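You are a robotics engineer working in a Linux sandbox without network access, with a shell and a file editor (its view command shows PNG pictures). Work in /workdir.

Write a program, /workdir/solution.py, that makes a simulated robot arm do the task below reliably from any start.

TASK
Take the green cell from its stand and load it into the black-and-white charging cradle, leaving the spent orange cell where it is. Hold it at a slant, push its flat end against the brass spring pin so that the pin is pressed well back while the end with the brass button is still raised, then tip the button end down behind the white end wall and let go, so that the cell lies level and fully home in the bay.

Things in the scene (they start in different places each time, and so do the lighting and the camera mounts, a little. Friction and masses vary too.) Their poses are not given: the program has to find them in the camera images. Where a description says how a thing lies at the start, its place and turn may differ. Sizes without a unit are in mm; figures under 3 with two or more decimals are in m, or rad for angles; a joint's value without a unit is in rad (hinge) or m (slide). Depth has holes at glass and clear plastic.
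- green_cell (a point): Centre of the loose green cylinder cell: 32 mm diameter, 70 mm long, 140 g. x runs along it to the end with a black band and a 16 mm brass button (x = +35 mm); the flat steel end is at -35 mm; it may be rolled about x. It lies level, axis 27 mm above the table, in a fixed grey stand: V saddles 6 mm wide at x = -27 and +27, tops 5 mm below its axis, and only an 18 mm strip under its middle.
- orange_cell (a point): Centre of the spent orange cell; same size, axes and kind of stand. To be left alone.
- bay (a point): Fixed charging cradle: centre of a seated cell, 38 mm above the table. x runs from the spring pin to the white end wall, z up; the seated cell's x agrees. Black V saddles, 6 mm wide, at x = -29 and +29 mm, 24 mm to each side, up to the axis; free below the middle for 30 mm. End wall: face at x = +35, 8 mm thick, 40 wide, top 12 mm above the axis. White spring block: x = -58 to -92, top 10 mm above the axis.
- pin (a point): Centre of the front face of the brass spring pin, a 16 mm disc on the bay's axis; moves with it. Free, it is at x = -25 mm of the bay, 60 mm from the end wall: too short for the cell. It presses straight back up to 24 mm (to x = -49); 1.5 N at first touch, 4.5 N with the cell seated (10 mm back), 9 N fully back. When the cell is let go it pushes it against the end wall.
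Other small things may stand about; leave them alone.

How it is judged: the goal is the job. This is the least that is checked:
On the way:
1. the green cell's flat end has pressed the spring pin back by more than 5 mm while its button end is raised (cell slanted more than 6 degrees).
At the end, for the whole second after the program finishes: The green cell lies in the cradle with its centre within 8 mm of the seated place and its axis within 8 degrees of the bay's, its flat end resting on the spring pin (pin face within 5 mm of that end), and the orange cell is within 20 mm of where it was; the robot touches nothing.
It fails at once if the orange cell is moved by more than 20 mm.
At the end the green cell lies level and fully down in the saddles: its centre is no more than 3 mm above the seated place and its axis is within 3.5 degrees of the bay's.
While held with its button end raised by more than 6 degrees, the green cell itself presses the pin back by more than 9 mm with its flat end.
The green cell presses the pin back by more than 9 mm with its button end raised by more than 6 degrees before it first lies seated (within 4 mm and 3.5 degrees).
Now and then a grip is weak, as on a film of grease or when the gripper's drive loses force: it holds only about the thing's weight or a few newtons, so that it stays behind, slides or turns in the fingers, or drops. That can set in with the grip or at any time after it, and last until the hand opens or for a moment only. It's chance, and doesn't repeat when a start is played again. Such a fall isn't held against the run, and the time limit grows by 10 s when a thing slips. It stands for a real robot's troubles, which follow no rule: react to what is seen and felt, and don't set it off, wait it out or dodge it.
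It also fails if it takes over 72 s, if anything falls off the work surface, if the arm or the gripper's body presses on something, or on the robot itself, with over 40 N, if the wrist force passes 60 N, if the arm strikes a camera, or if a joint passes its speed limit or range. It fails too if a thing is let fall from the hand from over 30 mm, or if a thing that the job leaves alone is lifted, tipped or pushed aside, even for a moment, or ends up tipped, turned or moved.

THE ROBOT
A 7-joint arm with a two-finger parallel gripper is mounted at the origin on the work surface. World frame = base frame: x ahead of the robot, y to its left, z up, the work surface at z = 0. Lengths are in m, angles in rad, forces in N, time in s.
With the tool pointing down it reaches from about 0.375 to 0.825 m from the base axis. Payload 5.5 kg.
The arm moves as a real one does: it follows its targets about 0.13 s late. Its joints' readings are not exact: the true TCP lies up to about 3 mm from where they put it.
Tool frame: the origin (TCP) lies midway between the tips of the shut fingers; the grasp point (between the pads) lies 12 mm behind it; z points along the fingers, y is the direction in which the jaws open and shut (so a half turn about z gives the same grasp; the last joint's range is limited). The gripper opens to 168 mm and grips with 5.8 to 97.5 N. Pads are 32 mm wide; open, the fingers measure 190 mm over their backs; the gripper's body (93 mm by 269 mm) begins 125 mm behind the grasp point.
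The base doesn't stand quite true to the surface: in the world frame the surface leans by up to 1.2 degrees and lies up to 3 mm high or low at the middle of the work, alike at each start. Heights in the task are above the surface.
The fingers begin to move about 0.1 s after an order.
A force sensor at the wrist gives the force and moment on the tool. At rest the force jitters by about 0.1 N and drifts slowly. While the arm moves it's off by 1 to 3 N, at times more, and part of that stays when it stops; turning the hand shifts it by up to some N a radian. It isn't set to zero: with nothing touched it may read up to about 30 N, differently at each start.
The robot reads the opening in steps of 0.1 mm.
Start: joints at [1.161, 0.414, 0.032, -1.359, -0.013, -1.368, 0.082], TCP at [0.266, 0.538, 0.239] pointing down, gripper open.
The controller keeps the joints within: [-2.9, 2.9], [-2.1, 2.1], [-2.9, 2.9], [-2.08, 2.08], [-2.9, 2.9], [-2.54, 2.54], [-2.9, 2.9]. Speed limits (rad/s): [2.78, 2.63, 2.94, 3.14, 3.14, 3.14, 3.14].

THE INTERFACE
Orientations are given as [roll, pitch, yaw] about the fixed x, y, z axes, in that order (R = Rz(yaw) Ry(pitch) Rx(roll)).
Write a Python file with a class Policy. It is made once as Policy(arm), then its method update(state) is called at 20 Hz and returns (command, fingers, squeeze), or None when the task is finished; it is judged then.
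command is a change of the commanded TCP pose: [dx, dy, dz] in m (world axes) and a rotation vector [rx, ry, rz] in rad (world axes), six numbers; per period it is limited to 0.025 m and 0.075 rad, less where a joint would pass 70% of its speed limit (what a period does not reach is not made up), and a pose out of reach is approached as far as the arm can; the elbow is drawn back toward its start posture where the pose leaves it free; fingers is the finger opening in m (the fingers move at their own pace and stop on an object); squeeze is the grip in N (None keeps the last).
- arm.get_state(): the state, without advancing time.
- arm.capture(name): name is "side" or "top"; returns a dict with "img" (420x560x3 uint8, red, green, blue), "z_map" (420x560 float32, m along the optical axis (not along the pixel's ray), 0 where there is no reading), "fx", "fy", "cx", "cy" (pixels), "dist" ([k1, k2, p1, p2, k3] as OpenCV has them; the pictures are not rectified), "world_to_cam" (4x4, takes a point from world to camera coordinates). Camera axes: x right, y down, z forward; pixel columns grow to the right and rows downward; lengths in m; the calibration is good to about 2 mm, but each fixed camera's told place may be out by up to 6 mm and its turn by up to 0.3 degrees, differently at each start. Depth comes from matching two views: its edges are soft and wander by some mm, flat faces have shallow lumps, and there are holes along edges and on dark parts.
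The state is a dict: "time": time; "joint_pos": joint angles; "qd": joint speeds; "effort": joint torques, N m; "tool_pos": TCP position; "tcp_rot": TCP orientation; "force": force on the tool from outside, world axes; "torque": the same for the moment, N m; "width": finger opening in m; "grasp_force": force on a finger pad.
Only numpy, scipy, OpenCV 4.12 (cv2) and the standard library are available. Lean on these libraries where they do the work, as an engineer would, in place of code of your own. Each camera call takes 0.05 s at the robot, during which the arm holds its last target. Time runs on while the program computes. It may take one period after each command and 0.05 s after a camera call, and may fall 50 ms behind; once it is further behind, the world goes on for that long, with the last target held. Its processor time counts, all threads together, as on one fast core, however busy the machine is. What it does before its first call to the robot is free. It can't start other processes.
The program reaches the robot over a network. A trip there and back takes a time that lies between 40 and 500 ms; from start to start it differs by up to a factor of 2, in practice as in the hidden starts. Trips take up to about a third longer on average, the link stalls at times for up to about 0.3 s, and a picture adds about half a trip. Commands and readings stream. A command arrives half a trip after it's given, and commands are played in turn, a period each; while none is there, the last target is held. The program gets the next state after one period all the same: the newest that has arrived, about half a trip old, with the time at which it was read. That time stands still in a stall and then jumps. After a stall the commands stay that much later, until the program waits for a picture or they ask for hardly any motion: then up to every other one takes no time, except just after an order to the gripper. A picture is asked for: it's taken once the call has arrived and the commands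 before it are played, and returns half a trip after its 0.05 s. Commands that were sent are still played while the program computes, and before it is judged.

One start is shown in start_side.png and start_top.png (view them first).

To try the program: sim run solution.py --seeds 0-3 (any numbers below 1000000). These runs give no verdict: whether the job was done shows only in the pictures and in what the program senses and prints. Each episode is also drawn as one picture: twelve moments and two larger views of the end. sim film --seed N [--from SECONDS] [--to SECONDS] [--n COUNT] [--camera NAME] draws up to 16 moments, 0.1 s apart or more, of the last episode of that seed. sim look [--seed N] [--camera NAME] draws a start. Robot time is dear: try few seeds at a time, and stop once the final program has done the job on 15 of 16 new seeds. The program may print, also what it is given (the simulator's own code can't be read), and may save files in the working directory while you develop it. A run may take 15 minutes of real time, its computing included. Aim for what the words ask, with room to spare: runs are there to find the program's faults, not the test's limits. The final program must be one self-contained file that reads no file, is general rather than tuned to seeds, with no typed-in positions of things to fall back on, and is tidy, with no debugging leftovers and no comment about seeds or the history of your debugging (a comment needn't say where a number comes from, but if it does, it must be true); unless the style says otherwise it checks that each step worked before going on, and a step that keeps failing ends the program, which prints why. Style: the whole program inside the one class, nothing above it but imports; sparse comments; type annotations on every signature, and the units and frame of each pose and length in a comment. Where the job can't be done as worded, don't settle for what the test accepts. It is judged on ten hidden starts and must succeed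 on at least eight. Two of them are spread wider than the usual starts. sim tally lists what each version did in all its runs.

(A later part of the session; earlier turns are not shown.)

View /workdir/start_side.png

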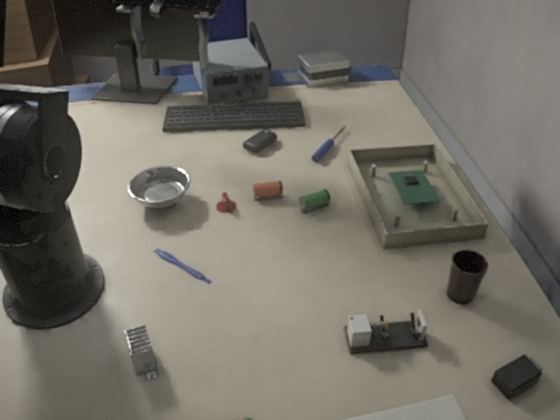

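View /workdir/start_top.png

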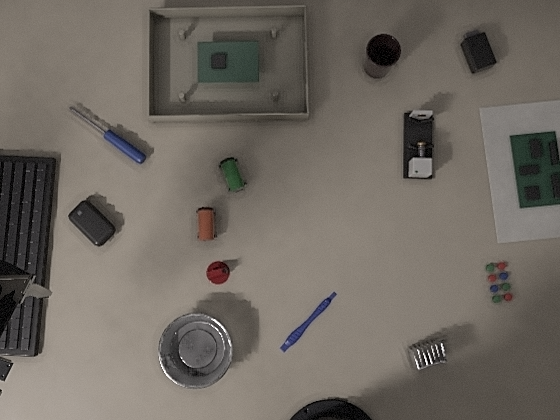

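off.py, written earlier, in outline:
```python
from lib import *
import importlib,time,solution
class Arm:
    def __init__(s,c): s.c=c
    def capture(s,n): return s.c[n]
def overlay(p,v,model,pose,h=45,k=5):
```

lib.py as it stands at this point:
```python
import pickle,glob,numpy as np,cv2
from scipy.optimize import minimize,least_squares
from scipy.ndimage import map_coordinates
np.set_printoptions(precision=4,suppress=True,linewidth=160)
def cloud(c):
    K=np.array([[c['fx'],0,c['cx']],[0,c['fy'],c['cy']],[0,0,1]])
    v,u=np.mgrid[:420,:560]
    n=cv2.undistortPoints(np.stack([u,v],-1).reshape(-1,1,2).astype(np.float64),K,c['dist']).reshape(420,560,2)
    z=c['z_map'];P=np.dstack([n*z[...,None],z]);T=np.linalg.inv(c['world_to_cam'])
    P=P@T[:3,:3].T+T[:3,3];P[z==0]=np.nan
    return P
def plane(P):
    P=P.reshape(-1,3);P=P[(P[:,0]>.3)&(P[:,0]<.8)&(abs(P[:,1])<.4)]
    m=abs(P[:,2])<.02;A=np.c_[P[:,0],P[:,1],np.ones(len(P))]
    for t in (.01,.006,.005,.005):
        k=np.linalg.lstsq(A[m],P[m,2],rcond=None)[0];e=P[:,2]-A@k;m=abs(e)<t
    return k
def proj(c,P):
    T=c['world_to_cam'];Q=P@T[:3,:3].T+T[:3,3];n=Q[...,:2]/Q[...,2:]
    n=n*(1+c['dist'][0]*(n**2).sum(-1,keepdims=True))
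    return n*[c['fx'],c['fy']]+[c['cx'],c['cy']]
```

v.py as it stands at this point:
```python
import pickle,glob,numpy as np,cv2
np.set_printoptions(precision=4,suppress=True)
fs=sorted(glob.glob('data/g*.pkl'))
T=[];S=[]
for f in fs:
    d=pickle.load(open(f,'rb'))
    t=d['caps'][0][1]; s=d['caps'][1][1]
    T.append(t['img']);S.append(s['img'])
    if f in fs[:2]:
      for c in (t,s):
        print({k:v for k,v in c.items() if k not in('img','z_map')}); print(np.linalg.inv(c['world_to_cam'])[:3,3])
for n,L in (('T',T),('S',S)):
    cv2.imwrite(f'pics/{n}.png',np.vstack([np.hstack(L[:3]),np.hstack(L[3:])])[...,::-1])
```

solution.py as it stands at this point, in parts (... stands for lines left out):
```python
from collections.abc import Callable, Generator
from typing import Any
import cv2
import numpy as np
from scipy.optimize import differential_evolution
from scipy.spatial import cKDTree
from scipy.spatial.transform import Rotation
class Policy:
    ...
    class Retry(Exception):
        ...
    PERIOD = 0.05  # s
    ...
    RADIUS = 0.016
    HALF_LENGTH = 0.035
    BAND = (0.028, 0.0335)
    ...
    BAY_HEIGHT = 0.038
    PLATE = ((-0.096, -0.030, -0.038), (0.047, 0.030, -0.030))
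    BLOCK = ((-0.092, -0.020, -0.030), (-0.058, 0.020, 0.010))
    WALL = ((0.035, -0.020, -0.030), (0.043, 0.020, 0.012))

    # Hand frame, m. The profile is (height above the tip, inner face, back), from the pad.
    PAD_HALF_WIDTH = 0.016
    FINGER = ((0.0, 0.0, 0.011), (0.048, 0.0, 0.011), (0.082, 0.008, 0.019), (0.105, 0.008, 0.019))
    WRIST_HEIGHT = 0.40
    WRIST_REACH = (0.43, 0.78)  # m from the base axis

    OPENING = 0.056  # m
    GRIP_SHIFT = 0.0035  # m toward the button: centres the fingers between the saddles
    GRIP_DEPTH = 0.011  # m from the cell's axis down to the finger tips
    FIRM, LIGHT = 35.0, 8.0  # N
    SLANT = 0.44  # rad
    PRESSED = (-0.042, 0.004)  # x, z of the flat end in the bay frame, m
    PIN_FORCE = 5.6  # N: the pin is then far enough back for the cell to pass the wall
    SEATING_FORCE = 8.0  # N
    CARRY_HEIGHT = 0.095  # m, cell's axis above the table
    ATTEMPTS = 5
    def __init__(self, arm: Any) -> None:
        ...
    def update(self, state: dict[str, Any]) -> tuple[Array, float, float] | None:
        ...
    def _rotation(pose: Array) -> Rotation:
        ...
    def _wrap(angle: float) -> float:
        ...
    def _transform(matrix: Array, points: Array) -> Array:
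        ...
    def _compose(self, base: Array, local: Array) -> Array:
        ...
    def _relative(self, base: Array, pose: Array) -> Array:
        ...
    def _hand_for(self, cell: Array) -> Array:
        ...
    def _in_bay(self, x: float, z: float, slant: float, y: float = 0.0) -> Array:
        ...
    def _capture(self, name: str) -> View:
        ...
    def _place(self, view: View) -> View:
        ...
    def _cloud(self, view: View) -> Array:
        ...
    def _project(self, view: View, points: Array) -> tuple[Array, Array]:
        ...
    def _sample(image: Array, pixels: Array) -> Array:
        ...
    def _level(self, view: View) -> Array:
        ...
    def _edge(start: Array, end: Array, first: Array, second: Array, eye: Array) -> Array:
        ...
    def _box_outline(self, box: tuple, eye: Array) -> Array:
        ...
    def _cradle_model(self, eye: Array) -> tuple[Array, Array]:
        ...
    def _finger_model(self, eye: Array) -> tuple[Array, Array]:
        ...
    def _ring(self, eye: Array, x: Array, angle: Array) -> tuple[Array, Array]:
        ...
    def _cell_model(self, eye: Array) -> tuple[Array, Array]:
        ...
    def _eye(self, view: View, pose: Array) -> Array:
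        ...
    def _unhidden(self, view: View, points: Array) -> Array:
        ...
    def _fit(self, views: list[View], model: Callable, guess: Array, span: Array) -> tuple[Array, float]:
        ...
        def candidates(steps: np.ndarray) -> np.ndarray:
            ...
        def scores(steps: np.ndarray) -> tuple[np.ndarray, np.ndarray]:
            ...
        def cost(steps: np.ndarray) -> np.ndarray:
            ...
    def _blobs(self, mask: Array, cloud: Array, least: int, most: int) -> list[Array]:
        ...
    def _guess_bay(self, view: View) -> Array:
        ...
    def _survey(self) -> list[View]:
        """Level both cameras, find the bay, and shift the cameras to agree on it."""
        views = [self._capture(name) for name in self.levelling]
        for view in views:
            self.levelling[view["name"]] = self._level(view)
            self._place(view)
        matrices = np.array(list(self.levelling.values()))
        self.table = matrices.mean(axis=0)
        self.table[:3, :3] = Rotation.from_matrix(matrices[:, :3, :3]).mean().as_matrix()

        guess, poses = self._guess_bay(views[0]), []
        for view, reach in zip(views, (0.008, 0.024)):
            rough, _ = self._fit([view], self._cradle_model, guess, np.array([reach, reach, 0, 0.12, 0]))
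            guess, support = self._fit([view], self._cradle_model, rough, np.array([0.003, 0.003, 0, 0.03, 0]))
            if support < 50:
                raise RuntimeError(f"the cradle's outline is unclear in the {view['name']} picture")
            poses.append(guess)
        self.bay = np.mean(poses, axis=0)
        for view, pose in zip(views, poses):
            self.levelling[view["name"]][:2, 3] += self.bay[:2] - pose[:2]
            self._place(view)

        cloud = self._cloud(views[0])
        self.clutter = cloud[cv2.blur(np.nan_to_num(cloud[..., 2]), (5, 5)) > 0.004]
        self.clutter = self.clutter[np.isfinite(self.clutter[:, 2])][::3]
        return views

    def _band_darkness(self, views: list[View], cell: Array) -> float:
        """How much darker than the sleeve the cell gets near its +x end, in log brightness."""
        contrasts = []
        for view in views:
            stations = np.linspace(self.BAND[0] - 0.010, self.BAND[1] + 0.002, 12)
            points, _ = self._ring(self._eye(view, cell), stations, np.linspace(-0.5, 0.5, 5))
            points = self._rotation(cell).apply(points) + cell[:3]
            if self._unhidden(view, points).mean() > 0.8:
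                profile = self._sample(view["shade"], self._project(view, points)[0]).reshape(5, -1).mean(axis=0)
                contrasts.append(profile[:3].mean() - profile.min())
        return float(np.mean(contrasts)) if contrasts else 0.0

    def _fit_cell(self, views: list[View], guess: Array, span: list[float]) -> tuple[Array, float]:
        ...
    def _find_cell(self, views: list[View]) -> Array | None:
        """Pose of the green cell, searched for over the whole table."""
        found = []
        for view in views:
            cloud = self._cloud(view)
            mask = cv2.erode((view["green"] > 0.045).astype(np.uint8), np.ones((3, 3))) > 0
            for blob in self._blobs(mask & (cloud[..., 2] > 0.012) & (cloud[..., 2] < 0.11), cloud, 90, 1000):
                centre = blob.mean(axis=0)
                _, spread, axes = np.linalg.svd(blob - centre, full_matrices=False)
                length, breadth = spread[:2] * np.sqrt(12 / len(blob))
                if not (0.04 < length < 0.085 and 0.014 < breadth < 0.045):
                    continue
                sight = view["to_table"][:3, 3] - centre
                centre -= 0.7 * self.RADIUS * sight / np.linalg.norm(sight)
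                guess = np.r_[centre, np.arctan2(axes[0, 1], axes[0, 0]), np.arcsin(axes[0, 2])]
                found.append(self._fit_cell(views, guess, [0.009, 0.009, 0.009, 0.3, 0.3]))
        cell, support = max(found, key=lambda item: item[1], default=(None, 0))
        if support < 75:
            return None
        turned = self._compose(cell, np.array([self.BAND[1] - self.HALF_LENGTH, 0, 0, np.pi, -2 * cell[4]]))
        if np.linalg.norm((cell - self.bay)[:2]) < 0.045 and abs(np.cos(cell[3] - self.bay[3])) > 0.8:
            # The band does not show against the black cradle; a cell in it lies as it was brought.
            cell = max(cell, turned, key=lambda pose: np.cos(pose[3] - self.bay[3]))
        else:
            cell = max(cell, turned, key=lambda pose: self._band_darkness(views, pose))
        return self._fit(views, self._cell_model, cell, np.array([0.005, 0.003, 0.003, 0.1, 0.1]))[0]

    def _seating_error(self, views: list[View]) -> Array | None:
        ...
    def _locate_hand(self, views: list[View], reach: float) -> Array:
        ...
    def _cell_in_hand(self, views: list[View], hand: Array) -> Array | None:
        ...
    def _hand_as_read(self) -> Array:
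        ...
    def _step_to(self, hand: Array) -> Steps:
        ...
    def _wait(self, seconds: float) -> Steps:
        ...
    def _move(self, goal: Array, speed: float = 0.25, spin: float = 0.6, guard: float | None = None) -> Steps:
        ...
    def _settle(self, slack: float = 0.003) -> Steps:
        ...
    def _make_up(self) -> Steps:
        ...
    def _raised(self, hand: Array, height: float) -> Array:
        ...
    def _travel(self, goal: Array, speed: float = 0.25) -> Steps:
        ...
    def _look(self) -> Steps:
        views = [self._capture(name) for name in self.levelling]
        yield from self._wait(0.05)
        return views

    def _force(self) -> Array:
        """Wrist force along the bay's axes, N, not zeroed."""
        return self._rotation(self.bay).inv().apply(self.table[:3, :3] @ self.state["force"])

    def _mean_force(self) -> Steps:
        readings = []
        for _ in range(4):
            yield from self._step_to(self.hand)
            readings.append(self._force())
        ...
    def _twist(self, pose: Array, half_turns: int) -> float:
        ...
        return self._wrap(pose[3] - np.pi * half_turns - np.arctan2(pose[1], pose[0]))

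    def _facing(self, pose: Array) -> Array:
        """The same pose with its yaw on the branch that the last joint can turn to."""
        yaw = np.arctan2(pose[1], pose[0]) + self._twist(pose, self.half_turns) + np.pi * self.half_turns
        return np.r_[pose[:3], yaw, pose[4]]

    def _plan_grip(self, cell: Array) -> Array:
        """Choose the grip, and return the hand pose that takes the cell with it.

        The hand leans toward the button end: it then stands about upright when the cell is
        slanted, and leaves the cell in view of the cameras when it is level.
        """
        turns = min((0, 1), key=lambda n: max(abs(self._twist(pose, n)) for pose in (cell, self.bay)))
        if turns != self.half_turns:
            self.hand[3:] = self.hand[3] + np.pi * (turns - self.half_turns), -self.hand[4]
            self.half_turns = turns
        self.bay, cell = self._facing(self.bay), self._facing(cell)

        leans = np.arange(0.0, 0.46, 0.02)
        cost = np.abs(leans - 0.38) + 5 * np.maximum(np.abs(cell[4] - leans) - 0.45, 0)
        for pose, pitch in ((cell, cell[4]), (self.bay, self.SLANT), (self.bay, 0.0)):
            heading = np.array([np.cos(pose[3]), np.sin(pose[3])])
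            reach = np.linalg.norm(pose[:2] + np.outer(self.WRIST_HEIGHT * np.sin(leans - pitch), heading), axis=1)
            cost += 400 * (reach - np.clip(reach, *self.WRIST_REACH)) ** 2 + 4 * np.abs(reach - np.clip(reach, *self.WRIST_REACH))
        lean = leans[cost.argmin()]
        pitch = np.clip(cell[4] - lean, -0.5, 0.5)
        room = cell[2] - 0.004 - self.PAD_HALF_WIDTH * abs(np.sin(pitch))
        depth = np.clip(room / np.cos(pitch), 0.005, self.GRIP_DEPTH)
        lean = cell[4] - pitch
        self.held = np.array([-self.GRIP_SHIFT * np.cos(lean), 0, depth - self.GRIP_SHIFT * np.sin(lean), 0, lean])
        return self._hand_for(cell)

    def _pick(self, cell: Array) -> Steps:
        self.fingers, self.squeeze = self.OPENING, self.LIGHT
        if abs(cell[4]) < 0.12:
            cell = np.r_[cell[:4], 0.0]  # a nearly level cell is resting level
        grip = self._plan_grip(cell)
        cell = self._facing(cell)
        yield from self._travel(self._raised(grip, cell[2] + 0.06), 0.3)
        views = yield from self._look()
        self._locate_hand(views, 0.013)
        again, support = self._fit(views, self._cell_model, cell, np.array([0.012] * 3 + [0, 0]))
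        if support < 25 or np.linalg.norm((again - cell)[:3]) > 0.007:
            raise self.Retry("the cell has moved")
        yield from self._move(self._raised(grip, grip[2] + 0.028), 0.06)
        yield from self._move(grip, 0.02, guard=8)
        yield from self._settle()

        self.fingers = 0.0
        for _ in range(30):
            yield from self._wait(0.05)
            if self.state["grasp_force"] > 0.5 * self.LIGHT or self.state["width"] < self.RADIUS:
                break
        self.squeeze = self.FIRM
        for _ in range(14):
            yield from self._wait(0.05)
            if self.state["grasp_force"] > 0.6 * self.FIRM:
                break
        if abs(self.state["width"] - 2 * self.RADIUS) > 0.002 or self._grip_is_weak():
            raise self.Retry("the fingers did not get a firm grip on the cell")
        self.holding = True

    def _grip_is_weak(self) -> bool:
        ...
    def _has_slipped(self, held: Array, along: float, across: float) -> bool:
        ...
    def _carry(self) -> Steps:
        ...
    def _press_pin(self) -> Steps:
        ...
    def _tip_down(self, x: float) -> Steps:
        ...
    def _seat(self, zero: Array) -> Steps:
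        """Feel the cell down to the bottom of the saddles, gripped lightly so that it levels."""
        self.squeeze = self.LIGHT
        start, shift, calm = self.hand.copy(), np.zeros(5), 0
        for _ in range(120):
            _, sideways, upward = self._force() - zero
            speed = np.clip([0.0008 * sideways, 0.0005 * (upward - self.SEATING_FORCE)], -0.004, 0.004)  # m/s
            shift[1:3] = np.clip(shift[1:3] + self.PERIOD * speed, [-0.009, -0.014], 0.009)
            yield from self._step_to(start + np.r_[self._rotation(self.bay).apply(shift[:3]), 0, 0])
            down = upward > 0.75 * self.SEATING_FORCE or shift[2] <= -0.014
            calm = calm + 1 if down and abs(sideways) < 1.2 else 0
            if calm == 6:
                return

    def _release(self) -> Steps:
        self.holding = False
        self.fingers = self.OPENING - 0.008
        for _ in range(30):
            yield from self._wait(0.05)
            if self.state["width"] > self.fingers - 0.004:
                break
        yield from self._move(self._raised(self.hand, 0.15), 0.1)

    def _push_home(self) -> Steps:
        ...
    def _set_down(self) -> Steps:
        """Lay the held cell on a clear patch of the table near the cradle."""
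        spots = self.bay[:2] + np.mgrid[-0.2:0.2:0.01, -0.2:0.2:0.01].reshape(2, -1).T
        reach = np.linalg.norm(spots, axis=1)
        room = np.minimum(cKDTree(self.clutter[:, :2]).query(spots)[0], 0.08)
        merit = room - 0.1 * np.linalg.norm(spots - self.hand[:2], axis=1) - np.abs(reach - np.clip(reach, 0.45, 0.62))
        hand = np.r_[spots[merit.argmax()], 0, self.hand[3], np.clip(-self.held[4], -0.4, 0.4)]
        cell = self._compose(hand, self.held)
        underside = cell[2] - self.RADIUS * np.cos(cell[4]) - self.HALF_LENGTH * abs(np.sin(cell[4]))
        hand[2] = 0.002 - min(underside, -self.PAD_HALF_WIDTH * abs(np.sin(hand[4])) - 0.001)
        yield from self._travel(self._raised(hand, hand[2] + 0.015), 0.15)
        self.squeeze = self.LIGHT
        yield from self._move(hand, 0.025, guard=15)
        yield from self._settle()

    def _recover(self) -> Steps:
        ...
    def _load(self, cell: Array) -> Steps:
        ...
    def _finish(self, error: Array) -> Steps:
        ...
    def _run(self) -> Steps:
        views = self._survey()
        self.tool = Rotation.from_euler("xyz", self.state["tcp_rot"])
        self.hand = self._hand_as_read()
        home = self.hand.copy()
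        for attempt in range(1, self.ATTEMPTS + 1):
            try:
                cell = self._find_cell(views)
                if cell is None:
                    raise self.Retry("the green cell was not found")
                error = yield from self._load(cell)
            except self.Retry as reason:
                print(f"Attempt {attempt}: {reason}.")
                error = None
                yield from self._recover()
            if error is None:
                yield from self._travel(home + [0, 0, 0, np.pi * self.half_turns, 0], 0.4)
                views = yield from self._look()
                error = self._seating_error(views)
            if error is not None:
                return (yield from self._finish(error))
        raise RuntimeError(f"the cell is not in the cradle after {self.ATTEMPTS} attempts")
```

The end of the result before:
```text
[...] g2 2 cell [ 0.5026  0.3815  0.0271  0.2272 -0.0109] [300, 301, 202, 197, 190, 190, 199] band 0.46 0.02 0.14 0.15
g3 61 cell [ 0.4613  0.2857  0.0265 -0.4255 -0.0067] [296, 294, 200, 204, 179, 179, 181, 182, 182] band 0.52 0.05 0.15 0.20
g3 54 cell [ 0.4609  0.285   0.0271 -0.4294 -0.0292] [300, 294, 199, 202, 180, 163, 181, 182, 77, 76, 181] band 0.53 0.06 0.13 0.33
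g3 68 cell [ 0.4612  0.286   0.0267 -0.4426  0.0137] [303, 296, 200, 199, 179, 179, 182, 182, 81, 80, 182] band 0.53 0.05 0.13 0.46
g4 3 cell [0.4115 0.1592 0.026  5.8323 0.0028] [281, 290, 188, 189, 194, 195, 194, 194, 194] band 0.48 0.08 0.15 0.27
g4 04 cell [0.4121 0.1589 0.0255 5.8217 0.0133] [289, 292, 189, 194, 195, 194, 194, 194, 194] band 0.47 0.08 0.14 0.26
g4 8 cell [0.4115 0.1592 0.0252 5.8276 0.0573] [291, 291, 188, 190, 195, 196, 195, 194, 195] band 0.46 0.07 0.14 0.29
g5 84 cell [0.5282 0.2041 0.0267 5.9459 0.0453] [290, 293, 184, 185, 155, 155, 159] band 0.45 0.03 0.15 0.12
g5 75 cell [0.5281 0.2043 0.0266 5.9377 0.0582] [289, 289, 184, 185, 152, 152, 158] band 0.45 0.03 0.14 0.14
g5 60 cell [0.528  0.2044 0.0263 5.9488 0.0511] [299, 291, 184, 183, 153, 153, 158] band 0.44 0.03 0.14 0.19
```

```bash
cd /workdir; python3 - <<'E'
s=open('solution.py').read()
def rep(a,b):
    global s
    assert a in s,a
    s=s.replace(a,b)
def sub(start,end,new):
    global s
    a=s.index(start);b=s.index(end,a) if end else len(s)
    s=s[:a]+new+s[b:]
rep("support < 75","support < 105")
sub('''
        cloud = self._cloud(views[0])
        self.clutter''',"    def _band_darkness",'''        return views

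    def _map_clutter(self, view: View) -> None:
        """Note the points that stand above the table, and those of them clear of depth edges."""
        cloud = self._cloud(view)
        height = cv2.medianBlur(np.nan_to_num(cloud[..., 2]).astype(np.float32), 5)
        points = np.dstack([cloud[..., :2], height])
        raised = (height > 0.004) & np.isfinite(cloud[..., 2])
        self.clutter = points[raised][::3]
        self.tops = points[raised & (cv2.morphologyEx(height, cv2.MORPH_GRADIENT, np.ones((3, 3))) < 0.004)]

''')
rep('''            try:
                cell = self._find_cell(views)''','''            self._map_clutter(views[0])
            try:
                cell = self._find_cell(views)''')
sub("    def _plan_grip","    def _pick",'''    def _floor(self, cell: Array, opening: float) -> float:
        """Height (m) of what lies under the fingers beside the cell at this opening (m)."""
        x, y, _ = np.abs(Rotation.from_euler("z", -cell[3]).apply(self.tops - cell[:3])).T
        under = self.tops[(x < 0.022) & (y > 0.024) & (y < opening / 2 + 0.014), 2]
        return float(np.percentile(under, 80)) if len(under) > 8 else 0.0

    def _plan_grip(self, cell: Array) -> Array:
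        """Choose the grip and the opening, and return the hand pose that takes the cell.

        The hand leans toward the button end: it then stands about upright when the cell is
        slanted, and leaves the cell in view of the side camera when it is level.
        """
        turns = min((0, 1), key=lambda n: max(abs(self._twist(pose, n)) for pose in (cell, self.bay)))
        if turns != self.half_turns:
            self.hand[3:] = self.hand[3] + np.pi * (turns - self.half_turns), -self.hand[4]
            self.half_turns = turns
        self.bay, cell = self._facing(self.bay), self._facing(cell)
        self.fingers = self.NARROW if self._floor(cell, self.OPENING) > 0 else self.OPENING
        room = cell[2] - self._floor(cell, self.fingers) - 0.003

        leans = np.arange(0.0, 0.46, 0.02)
        pitches = np.clip(cell[4] - leans, -0.5, 0.5)
        depths = (room - self.PAD_HALF_WIDTH * np.abs(np.sin(pitches))) / np.cos(pitches)
        cost = np.abs(leans - 0.38) + 200 * np.maximum(0.008 - depths, 0)
        for pose, pitch in ((cell, pitches), (self.bay, self.SLANT - leans), (self.bay, -leans)):
            heading = np.array([np.cos(pose[3]), np.sin(pose[3])])
            reach = np.linalg.norm(pose[:2] - np.outer(self.WRIST_HEIGHT * np.sin(pitch), heading), axis=1)
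            strain = np.abs(reach - np.clip(reach, *self.WRIST_REACH))
            cost += 4 * strain + 400 * strain ** 2
        lean, depth = cell[4] - pitches[cost.argmin()], np.clip(depths[cost.argmin()], 0.003, self.GRIP_DEPTH)
        self.held = np.array([-self.GRIP_SHIFT * np.cos(lean), 0, depth - self.GRIP_SHIFT * np.sin(lean), 0, lean])
        return self._hand_for(cell)

''')
rep("    OPENING = 0.056  # m","    OPENING, NARROW = 0.056, 0.046  # m")
rep("self.fingers = self.OPENING - 0.008","self.fingers = self.NARROW")
rep("        self.fingers, self.squeeze = self.OPENING, self.LIGHT\n","        self.squeeze = self.LIGHT\n")
open('solution.py','w').write(s)
E
cat > o7.py <<'E'
from off import *
for f in sorted(glob.glob('data/g*.pkl')):
    d=pickle.load(open(f,'rb'));p=solution.Policy(Arm(dict(d['caps'][:2])));V=p._survey();p._map_clutter(V[0]);c=p._find_cell(V);c[4]=0
    g=p._plan_grip(c);print(p._floor(c,.056),p.fingers,p.held,g,p.half_turns,end=' | ')
    c=p._compose(p.bay,np.array([0,.046,-.022,0,0]));g=p._plan_grip(c);print(p._floor(c,.056),p.held)
E
python3 o7.py
cat > injA.py <<'E'
_P2=Policy
class Policy(_P2):
    def _press_pin(s):
        r=yield from _P2._press_pin(s)
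        if not hasattr(s,'_done'):
            s._done=1; raise s.Retry('INJECTED')
        return r
    def _finish(s,e):
        e=e.copy();print('  err',e*1e3);e[2]=.004
        return (yield from _P2._finish(s,e))
E
cat > injB.py <<'E'
_P2=Policy
class Policy(_P2):
    def _press_pin(s):
        if not hasattr(s,'_done'):
            s._done=1
            yield from s._move(s._hand_for(s._in_bay(-.02,.010,s.SLANT)),.06,.45); yield from s._settle()
            s.fingers=.046; yield from s._wait(.6); raise s.Retry('INJECTED')
        return (yield from _P2._press_pin(s))
E
cat >> devtail.py <<'E'
def _se(s,v):
    o=_Base._seating_error(s,v); print('  seat error',None if o is None else (o*1e3).round(1)); return o
Policy._seating_error=_se
E
cat solution.py devtail.py injA.py > devA.py; cat solution.py devtail.py injB.py > devB.py; sim run devA.py --seeds 2; sim run devB.py --seeds 5
```

```text
0.0 0.056 [-0.0033  0.      0.0097  0.      0.38  ] [ 0.5556  0.2063  0.0163 -0.3233 -0.38  ] 0 | 0.008844838477671146 [-0.0035  0.      0.004   0.      0.    ]
0.0 0.056 [-0.0033  0.      0.0097  0.      0.38  ] [ 0.5293  0.3539  0.0151 -0.0895 -0.38  ] 0 | 0.007192894443869591 [-0.0035  0.      0.0052  0.      0.04  ]
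0.0 0.056 [-0.0033  0.      0.0097  0.      0.38  ] [ 0.5018  0.3812  0.0175  0.2576 -0.38  ] 0 | 0.010423434153199197 [-0.0035  0.      0.0025  0.      0.14  ]
0.0 0.056 [-0.0033  0.      0.0098  0.      0.36  ] [ 0.4609  0.2858  0.0162 -0.4255 -0.36  ] 0 | 0.008481044322252274 [-0.0035  0.      0.0045  0.      0.    ]
0.0 0.056 [-0.0033  0.      0.0097  0.      0.38  ] [ 0.411   0.1594  0.0158 -0.4508 -0.38  ] 0 | 0.008173991926014423 [-0.0033  0.      0.002   0.      0.3   ]
0.0 0.056 [-0.0034  0.      0.0101  0.      0.26  ] [ 0.5288  0.2038  0.0161 -0.3373 -0.26  ] 0 | 0.008759594522416592 [-0.0035  0.      0.0042  0.      0.    ]
seed 2: ran (61.72 s, 1.07 s of it while the program computed)
  peaks (forces smoothed over 0.04 s; joint_speed as a share of its limit): {'wrist_N': 41.53, 'joint_speed': 0.43}
  printed:
      cell (array([ 0.461,  0.286,  0.027, -0.425, -0.007]), array([-279.4,  408.2,  -11.5, -138.8,   -6.7]))
      offset [7.  5.9 2.3]
      offset [8.5 3.8 2.5]
      held [ -6.3   0.    9.5   0.  360. ] plan [ -3.3   0.    9.8   0.  360. ]
    Attempt 1: INJECTED.
      pick@0.0 carry@10.1 press_pin@15.0 set_down@18.6 release@22.2
      seat error None
      cell (array([ 0.613, -0.063,  0.015, -0.288, -0.011]), array([-35.5, 116.2, -23.3,  -1.3, -11.2]))
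      offset [8.4 3.4 5.3]
      offset [8.4 3.4 3. ]
      held [ -5.2  -0.    9.9   0.  240. ] plan [ -3.4   0.    7.3   0.  240. ]
      held [ -3.4  -0.    9.9   0.  240. ] plan [ -5.2   0.    9.9   0.  240. ]
      pick@28.9 carry@38.6 press_pin@41.8 tip_down@45.7 seat@48.6 release@51.3
      seat error [ 0.8 -0.2 -1.3 11.3 14.4]
      err [ 0.79870665 -0.24786487 -1.30001962 11.28345593 14.3880077 ]
      seat error [ 0.4  0.2 -1.7 18.4  6. ]
    Done: the cell lies seated in the cradle.
    file r_61_18 t=60.2
seed 2 drawn, picture: /workdir/pics/film_14_2.png
1 run
seed 5: stopped at 72.00 s: out of time (72.0 s, 1.63 s of it while the program computed)
  peaks (forces smoothed over 0.04 s; joint_speed as a share of its limit): {'wrist_N': 37.1, 'joint_speed': 0.72}
  printed:
      cell (array([0.412, 0.159, 0.026, 5.832, 0.003]), array([-101. ,  212.4,  -12. , -300.2,    2.8]))
      offset [ 0.5  0.7 -0.7]
      offset [ 1.9 -0.5 -0.3]
      held [ -3.6   0.    9.8   0.  380. ] plan [ -3.3   0.    9.7   0.  380. ]
    Attempt 1: INJECTED.
      pick@0.0 carry@10.7 set_down@17.2 release@21.1
      seat error None
      cell (array([ 0.492, -0.067,  0.045,  6.158,  1.023]), array([  12.9,    1.3,    7. ,   25.7, 1023.1]))
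      offset [-0.7  0.5 -0.2]
    Attempt 2: the fingers did not get a firm grip on the cell.
      pick@27.2 release@37.2
      seat error None
      cell (array([ 0.492, -0.067,  0.045,  6.172,  1.014]), array([  12.8,    1.1,    7.3,   39.1, 1013.7]))
      offset [-0.2  0.2 -0.1]
    Attempt 3: the fingers did not get a firm grip on the cell.
      pick@46.0 release@56.4
      seat error None
      cell (array([ 0.492, -0.067,  0.045,  6.179,  1.009]), array([  12.7,    1.2,    6.6,   46.3, 1008.8]))
      offset [-0.8  0.   0.5]
seed 5 drawn, picture: /workdir/pics/film_15_5.png
1 run
```

View /workdir/pics/film_15_5.png

```bash
cd /workdir; cat > t2.py <<'E'
import sys
from lib import *
d=pickle.load(open(f'data/{sys.argv[1]}.pkl','rb'));F0=d['log'][0][1]['force'];a,b=float(sys.argv[2]),float(sys.argv[3])
for i,(n,st,h,off,held,sq) in enumerate(d['log']):
    if a<=st['time']<=b and i%int(sys.argv[4])==0:
        print(n[1:6],'%.2f'%st['time'],(h[:3]*1e3).round(1),((d['table'][:3,:3]@st['tool_pos']+d['table'][:3,3]+off)*1e3).round(1),(st['force']-F0).round(1),'w%.1f g%.1f'%(st['width']*1e3,st['grasp_force']),'%.3f'%abs(st['qd']).max())
print(max((np.linalg.norm(l[1]['force']-F0),l[1]['time']) for l in d['log']))
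E
python3 t2.py r_61_18 0 11 5; python3 t2.py r_61_18 20 23.5 3;python3 t2.py r_61_18 34 39 4; python3 t2.py r_61_18 54 59 4
```

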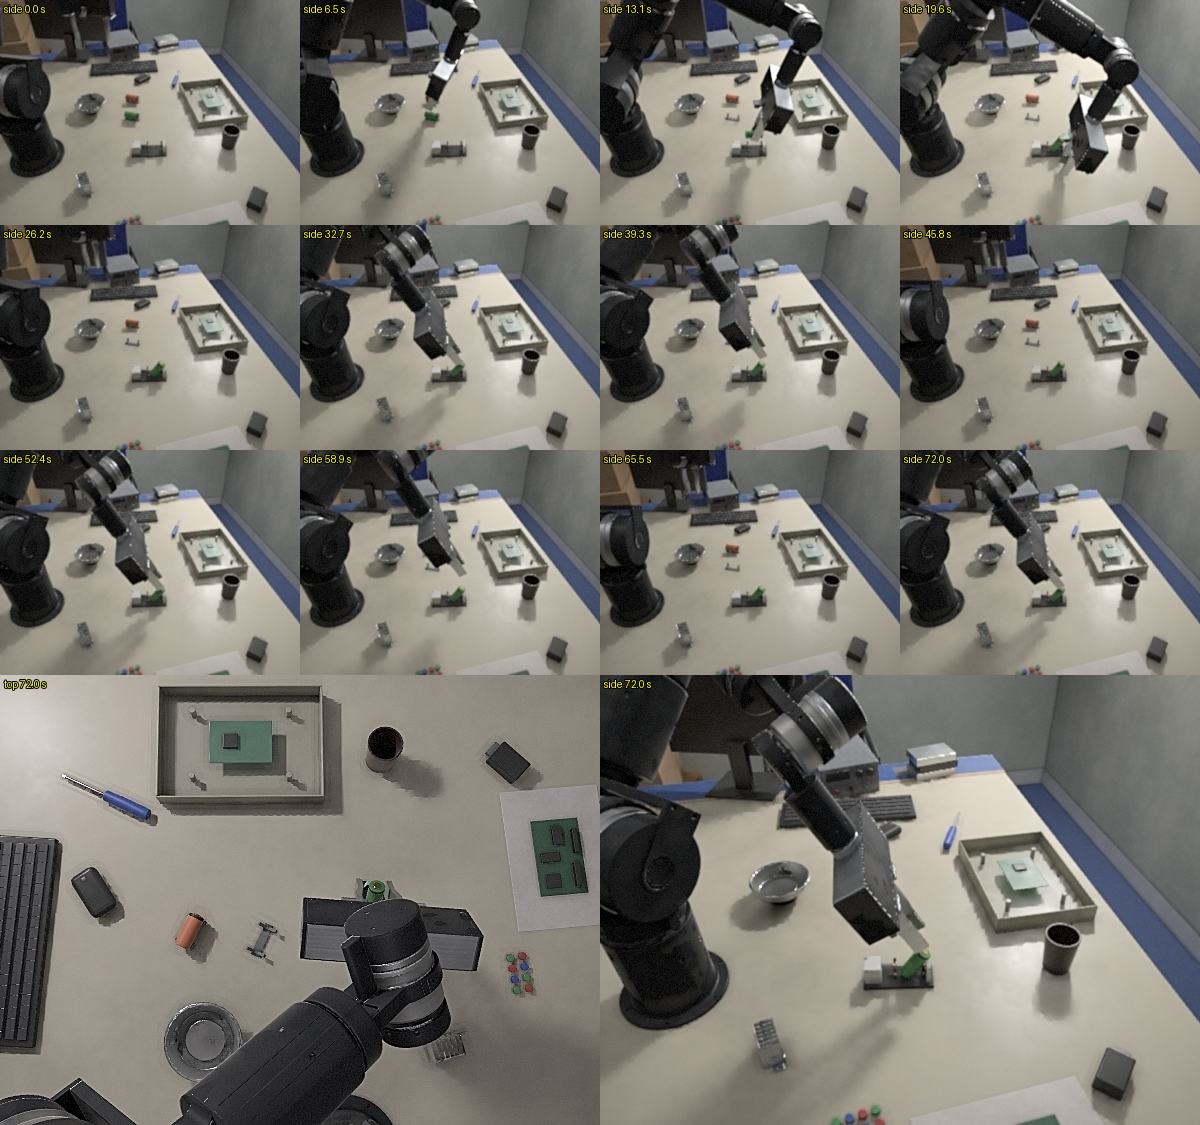

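```text
pick 0.00 [266.4 533.9 245.2] [266.2 534.1 245.4] [0. 0. 0.] w167.7 g0.0 0.002
pick 1.20 [271.9 526.9 240.7] [266.2 534.1 245.4] [-0.1 -0.  -0. ] w167.7 g0.0 0.001
pick 1.44 [284.8 510.4 230.2] [267.2 533.7 245.7] [-0.1  0.1 -0.4] w138.6 g0.0 0.105
pick 1.70 [304.1 485.8 214.4] [276.8 524.3 239.3] [-0.2  0.4 -0.3] w82.3 g0.0 0.237
pick 1.95 [328.2 455.  194.8] [293.2 501.2 224.5] [-1.8  0.3 -0.1] w56.2 g0.0 0.327
pick 2.20 [355.2 420.6 172.8] [314.6 474.2 207.2] [-0.6  1.3 -0.8] w56.0 g0.0 0.349
pick 2.46 [382.9 385.3 150.2] [340.5 441.2 186.1] [-0.9 -0.9 -0.8] w56.0 g0.0 0.330
pick 2.69 [409.  352.  128.9] [365.1 409.3 165.5] [-1.  -0.4 -0.8] w56.0 g0.0 0.399
pick 2.95 [431.4 323.4 110.6] [392.2 371.4 142. ] [-0.2 -0.6  0.2] w56.0 g0.0 0.438
pick 3.20 [448.3 301.9  96.8] [415.1 338.1 121.8] [-0.7 -0.9  0.3] w56.0 g0.0 0.417
pick 3.43 [458.4 289.   88.6] [435.2 312.9 106.2] [-0.5  0.5  0. ] w56.0 g0.0 0.358
pick 3.69 [460.9 285.8  86.5] [453.  292.6  94.2] [ 0.  -1.4  0.4] w56.0 g0.0 0.246
pick 3.94 [460.9 285.8  86.5] [459.9 286.5  88. ] [ 0.7 -0.3  0.4] w56.0 g0.0 0.117
pick 4.20 [460.9 285.8  86.5] [459.4 286.9  85. ] [-0.5 -0.3 -0. ] w56.0 g0.0 0.090
pick 4.45 [460.9 285.8  86.5] [460.7 286.5  86.8] [0.2 0.1 0.4] w56.0 g0.0 0.080
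pick 4.70 [460.9 285.8  86.5] [461.  286.1  87.1] [ 0.  -0.1  0.5] w56.0 g0.0 0.072
pick 5.77 [467.7 291.5  87.5] [468.1 292.1  89.5] [-0.4 -0.2  0.3] w56.0 g0.0 0.002
pick 6.06 [465.6 289.7  74.2] [468.3 291.5  89.3] [-0.5 -0.3  0.5] w56.0 g0.0 0.027
pick 6.31 [462.7 287.3  55.4] [467.6 291.4  83.9] [-0.  -0.2 -0.1] w56.0 g0.0 0.106
pick 6.56 [461.  285.9  44.6] [465.3 289.   67.9] [ 0.8 -0.7 -0.4] w56.0 g0.0 0.164
pick 6.78 [460.9 285.8  43. ] [461.7 286.7  51.1] [ 0.3  0.1 -0.7] w56.0 g0.0 0.110
pick 7.06 [460.9 285.8  38.5] [461.1 286.   44.6] [-0.3 -0.3  0.1] w56.0 g0.0 0.039
pick 7.28 [460.9 285.8  31.7] [461.3 286.2  42.9] [-0.6 -0.6  0.7] w56.0 g0.0 0.036
pick 7.52 [460.9 285.8  24.6] [461.4 286.1  38.3] [ 0.1 -0.1 -0.1] w56.0 g0.0 0.053
pick 7.80 [460.9 285.8  18.9] [461. 286.  30.] [-0.6 -0.1  0.1] w56.0 g0.0 0.051
pick 8.07 [460.9 285.8  16.3] [461.1 286.   22.9] [-0.5  0.2  0.6] w56.0 g0.0 0.046
pick 8.26 [460.9 285.8  16.2] [461. 286.  19.] [-0.3 -0.1 -0.3] w56.0 g0.0 0.032
pick 8.56 [460.9 285.8  16.2] [461.  286.   16.7] [ 0.  -0.4 -0.1] w56.0 g0.0 0.022
pick 8.81 [460.9 285.8  16.2] [460.7 285.9  16.1] [ 0.1 -0.8 -0. ] w56.0 g0.0 0.018
pick 9.07 [460.9 285.8  16.2] [460.4 285.8  15.6] [ 0.1 -0.5 -0.1] w56.0 g0.0 0.016
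pick 9.30 [460.9 285.8  16.2] [460.7 285.9  16. ] [ 0.  -0.5 -0.1] w56.0 g0.0 0.015
pick 9.56 [460.9 285.8  16.2] [461.1 286.   16.7] [-0.3 -0.6  0. ] w51.2 g0.0 0.013
pick 9.82 [460.9 285.8  16.2] [460.9 285.8  16.8] [-0.6 -1.1 -0.6] w31.8 g8.0 0.014
carry 10.05 [460.9 285.8  17.1] [461.  285.9  16.8] [-1.2 -2.   1. ] w31.5 g35.0 0.012
carry 10.30 [460.9 285.8  42.6] [461.  285.9  16.8] [-1.6 -2.5  0.6] w31.5 g35.0 0.011
carry 10.55 [460.9 285.8  76.6] [461.9 286.6  18.9] [ 1.5  0.5 -3. ] w31.5 g35.0 0.070
carry 10.80 [461.5 284.1  84. ] [460.8 285.9  49.3] [-0.5 -0.7 -0.8] w31.5 g35.0 0.275
(np.float64(42.67886701567788), 58.5583)
set_d 20.02 [613.8 -64.9  80.5] [ 613.2 -124.5   89.3] [-0.6 -0.5 -0.2] w31.5 g35.0 1.116
set_d 20.20 [613.8 -64.9  64.5] [615.2 -90.2  87.3] [ 0.8  1.8 -1.2] w31.5 g35.0 0.895
set_d 20.32 [613.8 -64.9  43.1] [615.8 -73.7  85.3] [ 1.   0.2 -0.9] w31.5 g35.0 0.561
set_d 20.48 [613.8 -64.9  27.1] [615.2 -65.   83. ] [ 0.4  0.4 -1.1] w31.5 g35.0 0.037
set_d 20.63 [613.8 -64.9  23.6] [614.8 -65.7  79.3] [-0.3  0.7  1.2] w31.5 g35.0 0.191
set_d 20.79 [613.8 -64.9  23.6] [614.5 -64.6  57.2] [-0.1  1.  -1. ] w31.5 g35.0 0.249
set_d 20.95 [613.8 -64.9  23.6] [612.8 -63.3  33.3] [ 0.1 -0.9 -2.4] w31.5 g35.0 0.169
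set_d 21.10 [613.8 -64.9  23.6] [612.7 -63.2  23.7] [-0.1  0.5 -2.3] w31.5 g35.0 0.036
set_d 21.24 [613.8 -64.9  22.9] [613.4 -64.2  23.3] [-0.6 -0.1 -1.1] w31.5 g35.0 0.010
set_d 21.39 [613.8 -64.9  19.4] [613.6 -64.4  23.1] [-0.3 -0.2 -1.3] w31.5 g35.0 0.009
set_d 21.52 [613.8 -64.9  14.5] [613.4 -64.5  23. ] [-0.4 -0.2 -1.2] w31.8 g8.0 0.006
set_d 21.70 [613.8 -64.9  10.3] [614.  -64.7  22.6] [-0.4 -0.5 -0.5] w31.8 g8.0 0.030
set_d 21.79 [613.8 -64.9   8.6] [614.6 -64.8  21.7] [-0.4 -0.5 -1.2] w31.8 g8.0 0.043
set_d 21.98 [613.8 -64.9   8.6] [615.4 -65.   17.6] [ 0.  -1.2 -0.7] w31.8 g8.0 0.051
set_d 22.14 [613.8 -64.9   8.6] [614.1 -64.7  11.1] [-0.5 -0.3 -0.6] w31.8 g8.0 0.036
relea 22.30 [613.8 -64.9   8.6] [613.8 -64.7   9. ] [-0.1 -0.1 -1.1] w31.8 g8.0 0.007
relea 22.44 [613.8 -64.9   8.6] [613.9 -64.7   9. ] [-0.2 -0.5 -1. ] w31.8 g8.0 0.003
relea 22.57 [613.8 -64.9   8.6] [614.  -64.7   9. ] [-0.2 -0.4 -1. ] w31.8 g8.0 0.004
relea 22.74 [613.8 -64.9  10.1] [614.  -64.6   9. ] [-0.  -0.5  0.3] w45.0 g0.0 0.003
relea 22.89 [613.8 -64.9  17.5] [613.7 -64.6   8.8] [-0.3 -0.4  0.2] w46.0 g0.0 0.004
relea 23.02 [613.8 -64.9  30.6] [613.7 -64.7   8.8] [-0.2 -0.2  0.3] w46.0 g0.0 0.002
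relea 23.18 [613.8 -64.9  48.2] [613.9 -64.4   9. ] [ 0.1 -0.4 -0.3] w46.0 g0.0 0.017
relea 23.32 [613.8 -64.9  68.6] [611.5 -64.5  16.1] [-0.9  0.1 -1.1] w46.0 g0.0 0.136
relea 23.49 [613.8 -64.9  90. ] [613.4 -65.4  32.7] [-0.1 -0.4 -0.1] w46.0 g0.0 0.178
(np.float64(42.67886701567788), 58.5583)
pick 34.88 [614.  -64.2  77.2] [614.3 -64.   78.1] [-0.2 -0.4 -0.3] w56.0 g0.0 0.002
pick 35.08 [614.1 -64.1  69. ] [614.3 -63.9  78.1] [-0.2 -0.5 -0.3] w56.0 g0.0 0.003
pick 35.27 [614.1 -64.   54.2] [614.3 -64.2  77.2] [ 0.1 -0.8  0.1] w56.0 g0.0 0.045
pick 35.48 [614.1 -63.9  40.4] [615.7 -64.   71.1] [-0.5 -0.   1.1] w56.0 g0.0 0.120
pick 35.64 [614.1 -63.8  34.8] [615.1 -63.9  58.2] [0.  0.2 0.2] w56.0 g0.0 0.141
pick 35.88 [614.1 -63.8  33.6] [614.1 -63.8  42.8] [ 0.2  0.  -0. ] w56.0 g0.0 0.098
pick 36.07 [614.1 -63.8  30.2] [614.  -63.5  35.9] [-1.  -0.1 -0.3] w56.0 g0.0 0.029
pick 36.27 [614.1 -63.8  25.1] [614.4 -63.7  34.4] [-0.7  0.1  0. ] w56.0 g0.0 0.024
pick 36.47 [614.1 -63.8  19.3] [614.7 -63.7  32.3] [-0.6 -0.6  0.3] w56.0 g0.0 0.037
pick 36.66 [614.1 -63.8  13.8] [614.4 -63.7  27.3] [-0.3 -0.4  0.6] w56.0 g0.0 0.047
pick 36.85 [614.1 -63.8   9.5] [614.2 -63.6  21.6] [ 0.   0.  -0.2] w56.0 g0.0 0.051
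pick 37.07 [614.1 -63.8   7.1] [614.2 -63.6  15.5] [ 0.3  0.2 -0.1] w56.0 g0.0 0.047
pick 37.24 [614.1 -63.8   6.8] [614.2 -63.6  11.4] [-0.3  0.  -0.2] w56.0 g0.0 0.034
pick 37.48 [614.1 -63.8   6.8] [614.3 -63.6   7.9] [-0.2  0.   0.1] w56.0 g0.0 0.016
pick 37.59 [614.1 -63.8   6.8] [614.2 -63.6   7.4] [-0.2 -0.4  0.4] w56.0 g0.0 0.015
pick 37.86 [614.1 -63.8   6.8] [614.1 -63.6   6.8] [-0.1 -0.5  0.4] w56.0 g0.0 0.012
pick 38.07 [614.1 -63.8   6.8] [614.  -63.7   6.6] [-0.1 -0.6  0.3] w48.6 g0.0 0.009
pick 38.29 [614.1 -63.8   6.8] [613.8 -63.6   6.4] [-2.2  0.3 11.3] w31.8 g8.0 0.012
pick 38.47 [614.1 -63.8   6.8] [613.9 -63.6   6.3] [-1.8  0.8 16.4] w31.8 g8.7 0.013
carry 38.68 [614.1 -63.8  14.2] [613.9 -63.6   6.3] [-1.3  0.6 15. ] w31.5 g35.0 0.010
carry 38.88 [614.1 -63.8  41.4] [614.  -63.6   6.4] [-1.   0.6 14.9] w31.5 g35.0 0.009
(np.float64(42.67886701567788), 58.5583)
push_ 54.00 [ 613.4 -185.3  138.6] [ 613.2 -185.2  150.3] [-0.2 -0.1 -0.5] w46.0 g0.0 0.001
push_ 54.23 [ 613.6 -185.   103.3] [ 613.5 -185.3  150.7] [ 0.2 -0.3 -0.8] w45.7 g0.0 0.022
push_ 54.42 [ 613.8 -184.9   84. ] [ 617.7 -186.4  140. ] [ 2.7 -1.2  0.6] w13.4 g0.0 0.935
push_ 54.61 [ 613.8 -184.9   70.5] [ 614.  -187.5  109.9] [-0.3  0.4 -0.9] w0.5 g0.0 1.316
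push_ 54.82 [ 613.8 -184.9   66. ] [ 610.7 -186.1   89.2] [-2.3  0.6 -0.9] w0.5 g0.0 0.308
push_ 55.02 [ 613.8 -184.9   66. ] [ 617.2 -186.3   77.2] [ 0.9 -0.1 -0.1] w0.5 g0.0 0.157
push_ 55.21 [ 613.8 -184.9   66. ] [ 613.2 -185.1   65.5] [-0.6 -0.3 -0.8] w0.5 g0.0 0.017
push_ 55.38 [ 613.8 -184.9   66. ] [ 613.7 -184.7   65.6] [-0.3 -0.2 -0.1] w0.5 g0.0 0.009
push_ 55.63 [ 613.8 -184.9   64.8] [ 613.7 -184.5   65.6] [-0.3 -0.2  0. ] w0.5 g0.0 0.007
push_ 55.83 [ 613.8 -184.9   63.6] [ 613.6 -184.6   65.7] [-0.2  0.1  0.4] w0.5 g0.0 0.006
push_ 56.02 [ 613.8 -184.9   62.4] [ 614.3 -184.7   65.7] [-0.6 -0.4 -0.1] w0.5 g0.0 0.011
push_ 56.22 [ 613.8 -184.9   61.2] [ 614.4 -184.8   65.5] [-0.4 -0.   0.1] w0.5 g0.0 0.005
push_ 56.42 [ 613.8 -184.9   60. ] [ 614.7 -184.9   65.2] [-0.4  0.  -0.3] w0.5 g0.0 0.011
push_ 56.62 [ 613.8 -184.9   58.8] [ 614.4 -184.8   63.5] [-0.4  0.2 -0. ] w0.5 g0.0 0.019
push_ 56.82 [ 613.8 -184.9   57.6] [ 614.  -184.7   61.4] [-0.3 -0.4 -0.3] w0.5 g0.0 0.012
push_ 57.02 [ 613.8 -184.9   56.4] [ 614.  -184.7   60.2] [-0.2 -0.3  0. ] w0.5 g0.0 0.012
push_ 57.23 [ 613.8 -184.9   55.2] [ 614.  -184.7   58.9] [-0.3 -0.3 -0.3] w0.5 g0.0 0.011
push_ 57.42 [ 613.8 -184.9   54. ] [ 614.  -184.6   57.6] [-0.3 -0.2 -0.2] w0.5 g0.0 0.010
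push_ 57.62 [ 613.8 -184.9   52.8] [ 614.  -184.7   56.5] [-0.4 -0.2  0.2] w0.5 g0.0 0.012
push_ 57.79 [ 613.8 -184.9   51.6] [ 614.  -184.7   55.5] [-0.3 -0.   0.4] w0.5 g0.0 0.012
push_ 58.02 [ 613.8 -184.9   50.4] [ 614.  -184.7   54.1] [-0.8 -0.   1.7] w0.5 g0.8 0.012
push_ 58.23 [ 613.8 -184.9   54.6] [ 614.  -184.8   53.7] [-4.2  2.6 16.6] w0.5 g8.1 0.003
push_ 58.42 [ 613.8 -184.9   73. ] [ 614.  -184.9   53.4] [-7.9  4.8 32.3] w0.5 g15.7 0.006
push_ 58.62 [ 613.8 -184.9  100. ] [ 614.  -185.    53.3] [-9.1  5.8 40.1] w0.5 g19.4 0.003
push_ 58.83 [ 613.8 -184.9  127.1] [ 612.  -184.4   55.9] [-0.5  0.6 -1.8] w0.5 g0.0 0.182
(np.float64(42.67886701567788), 58.5583)
```

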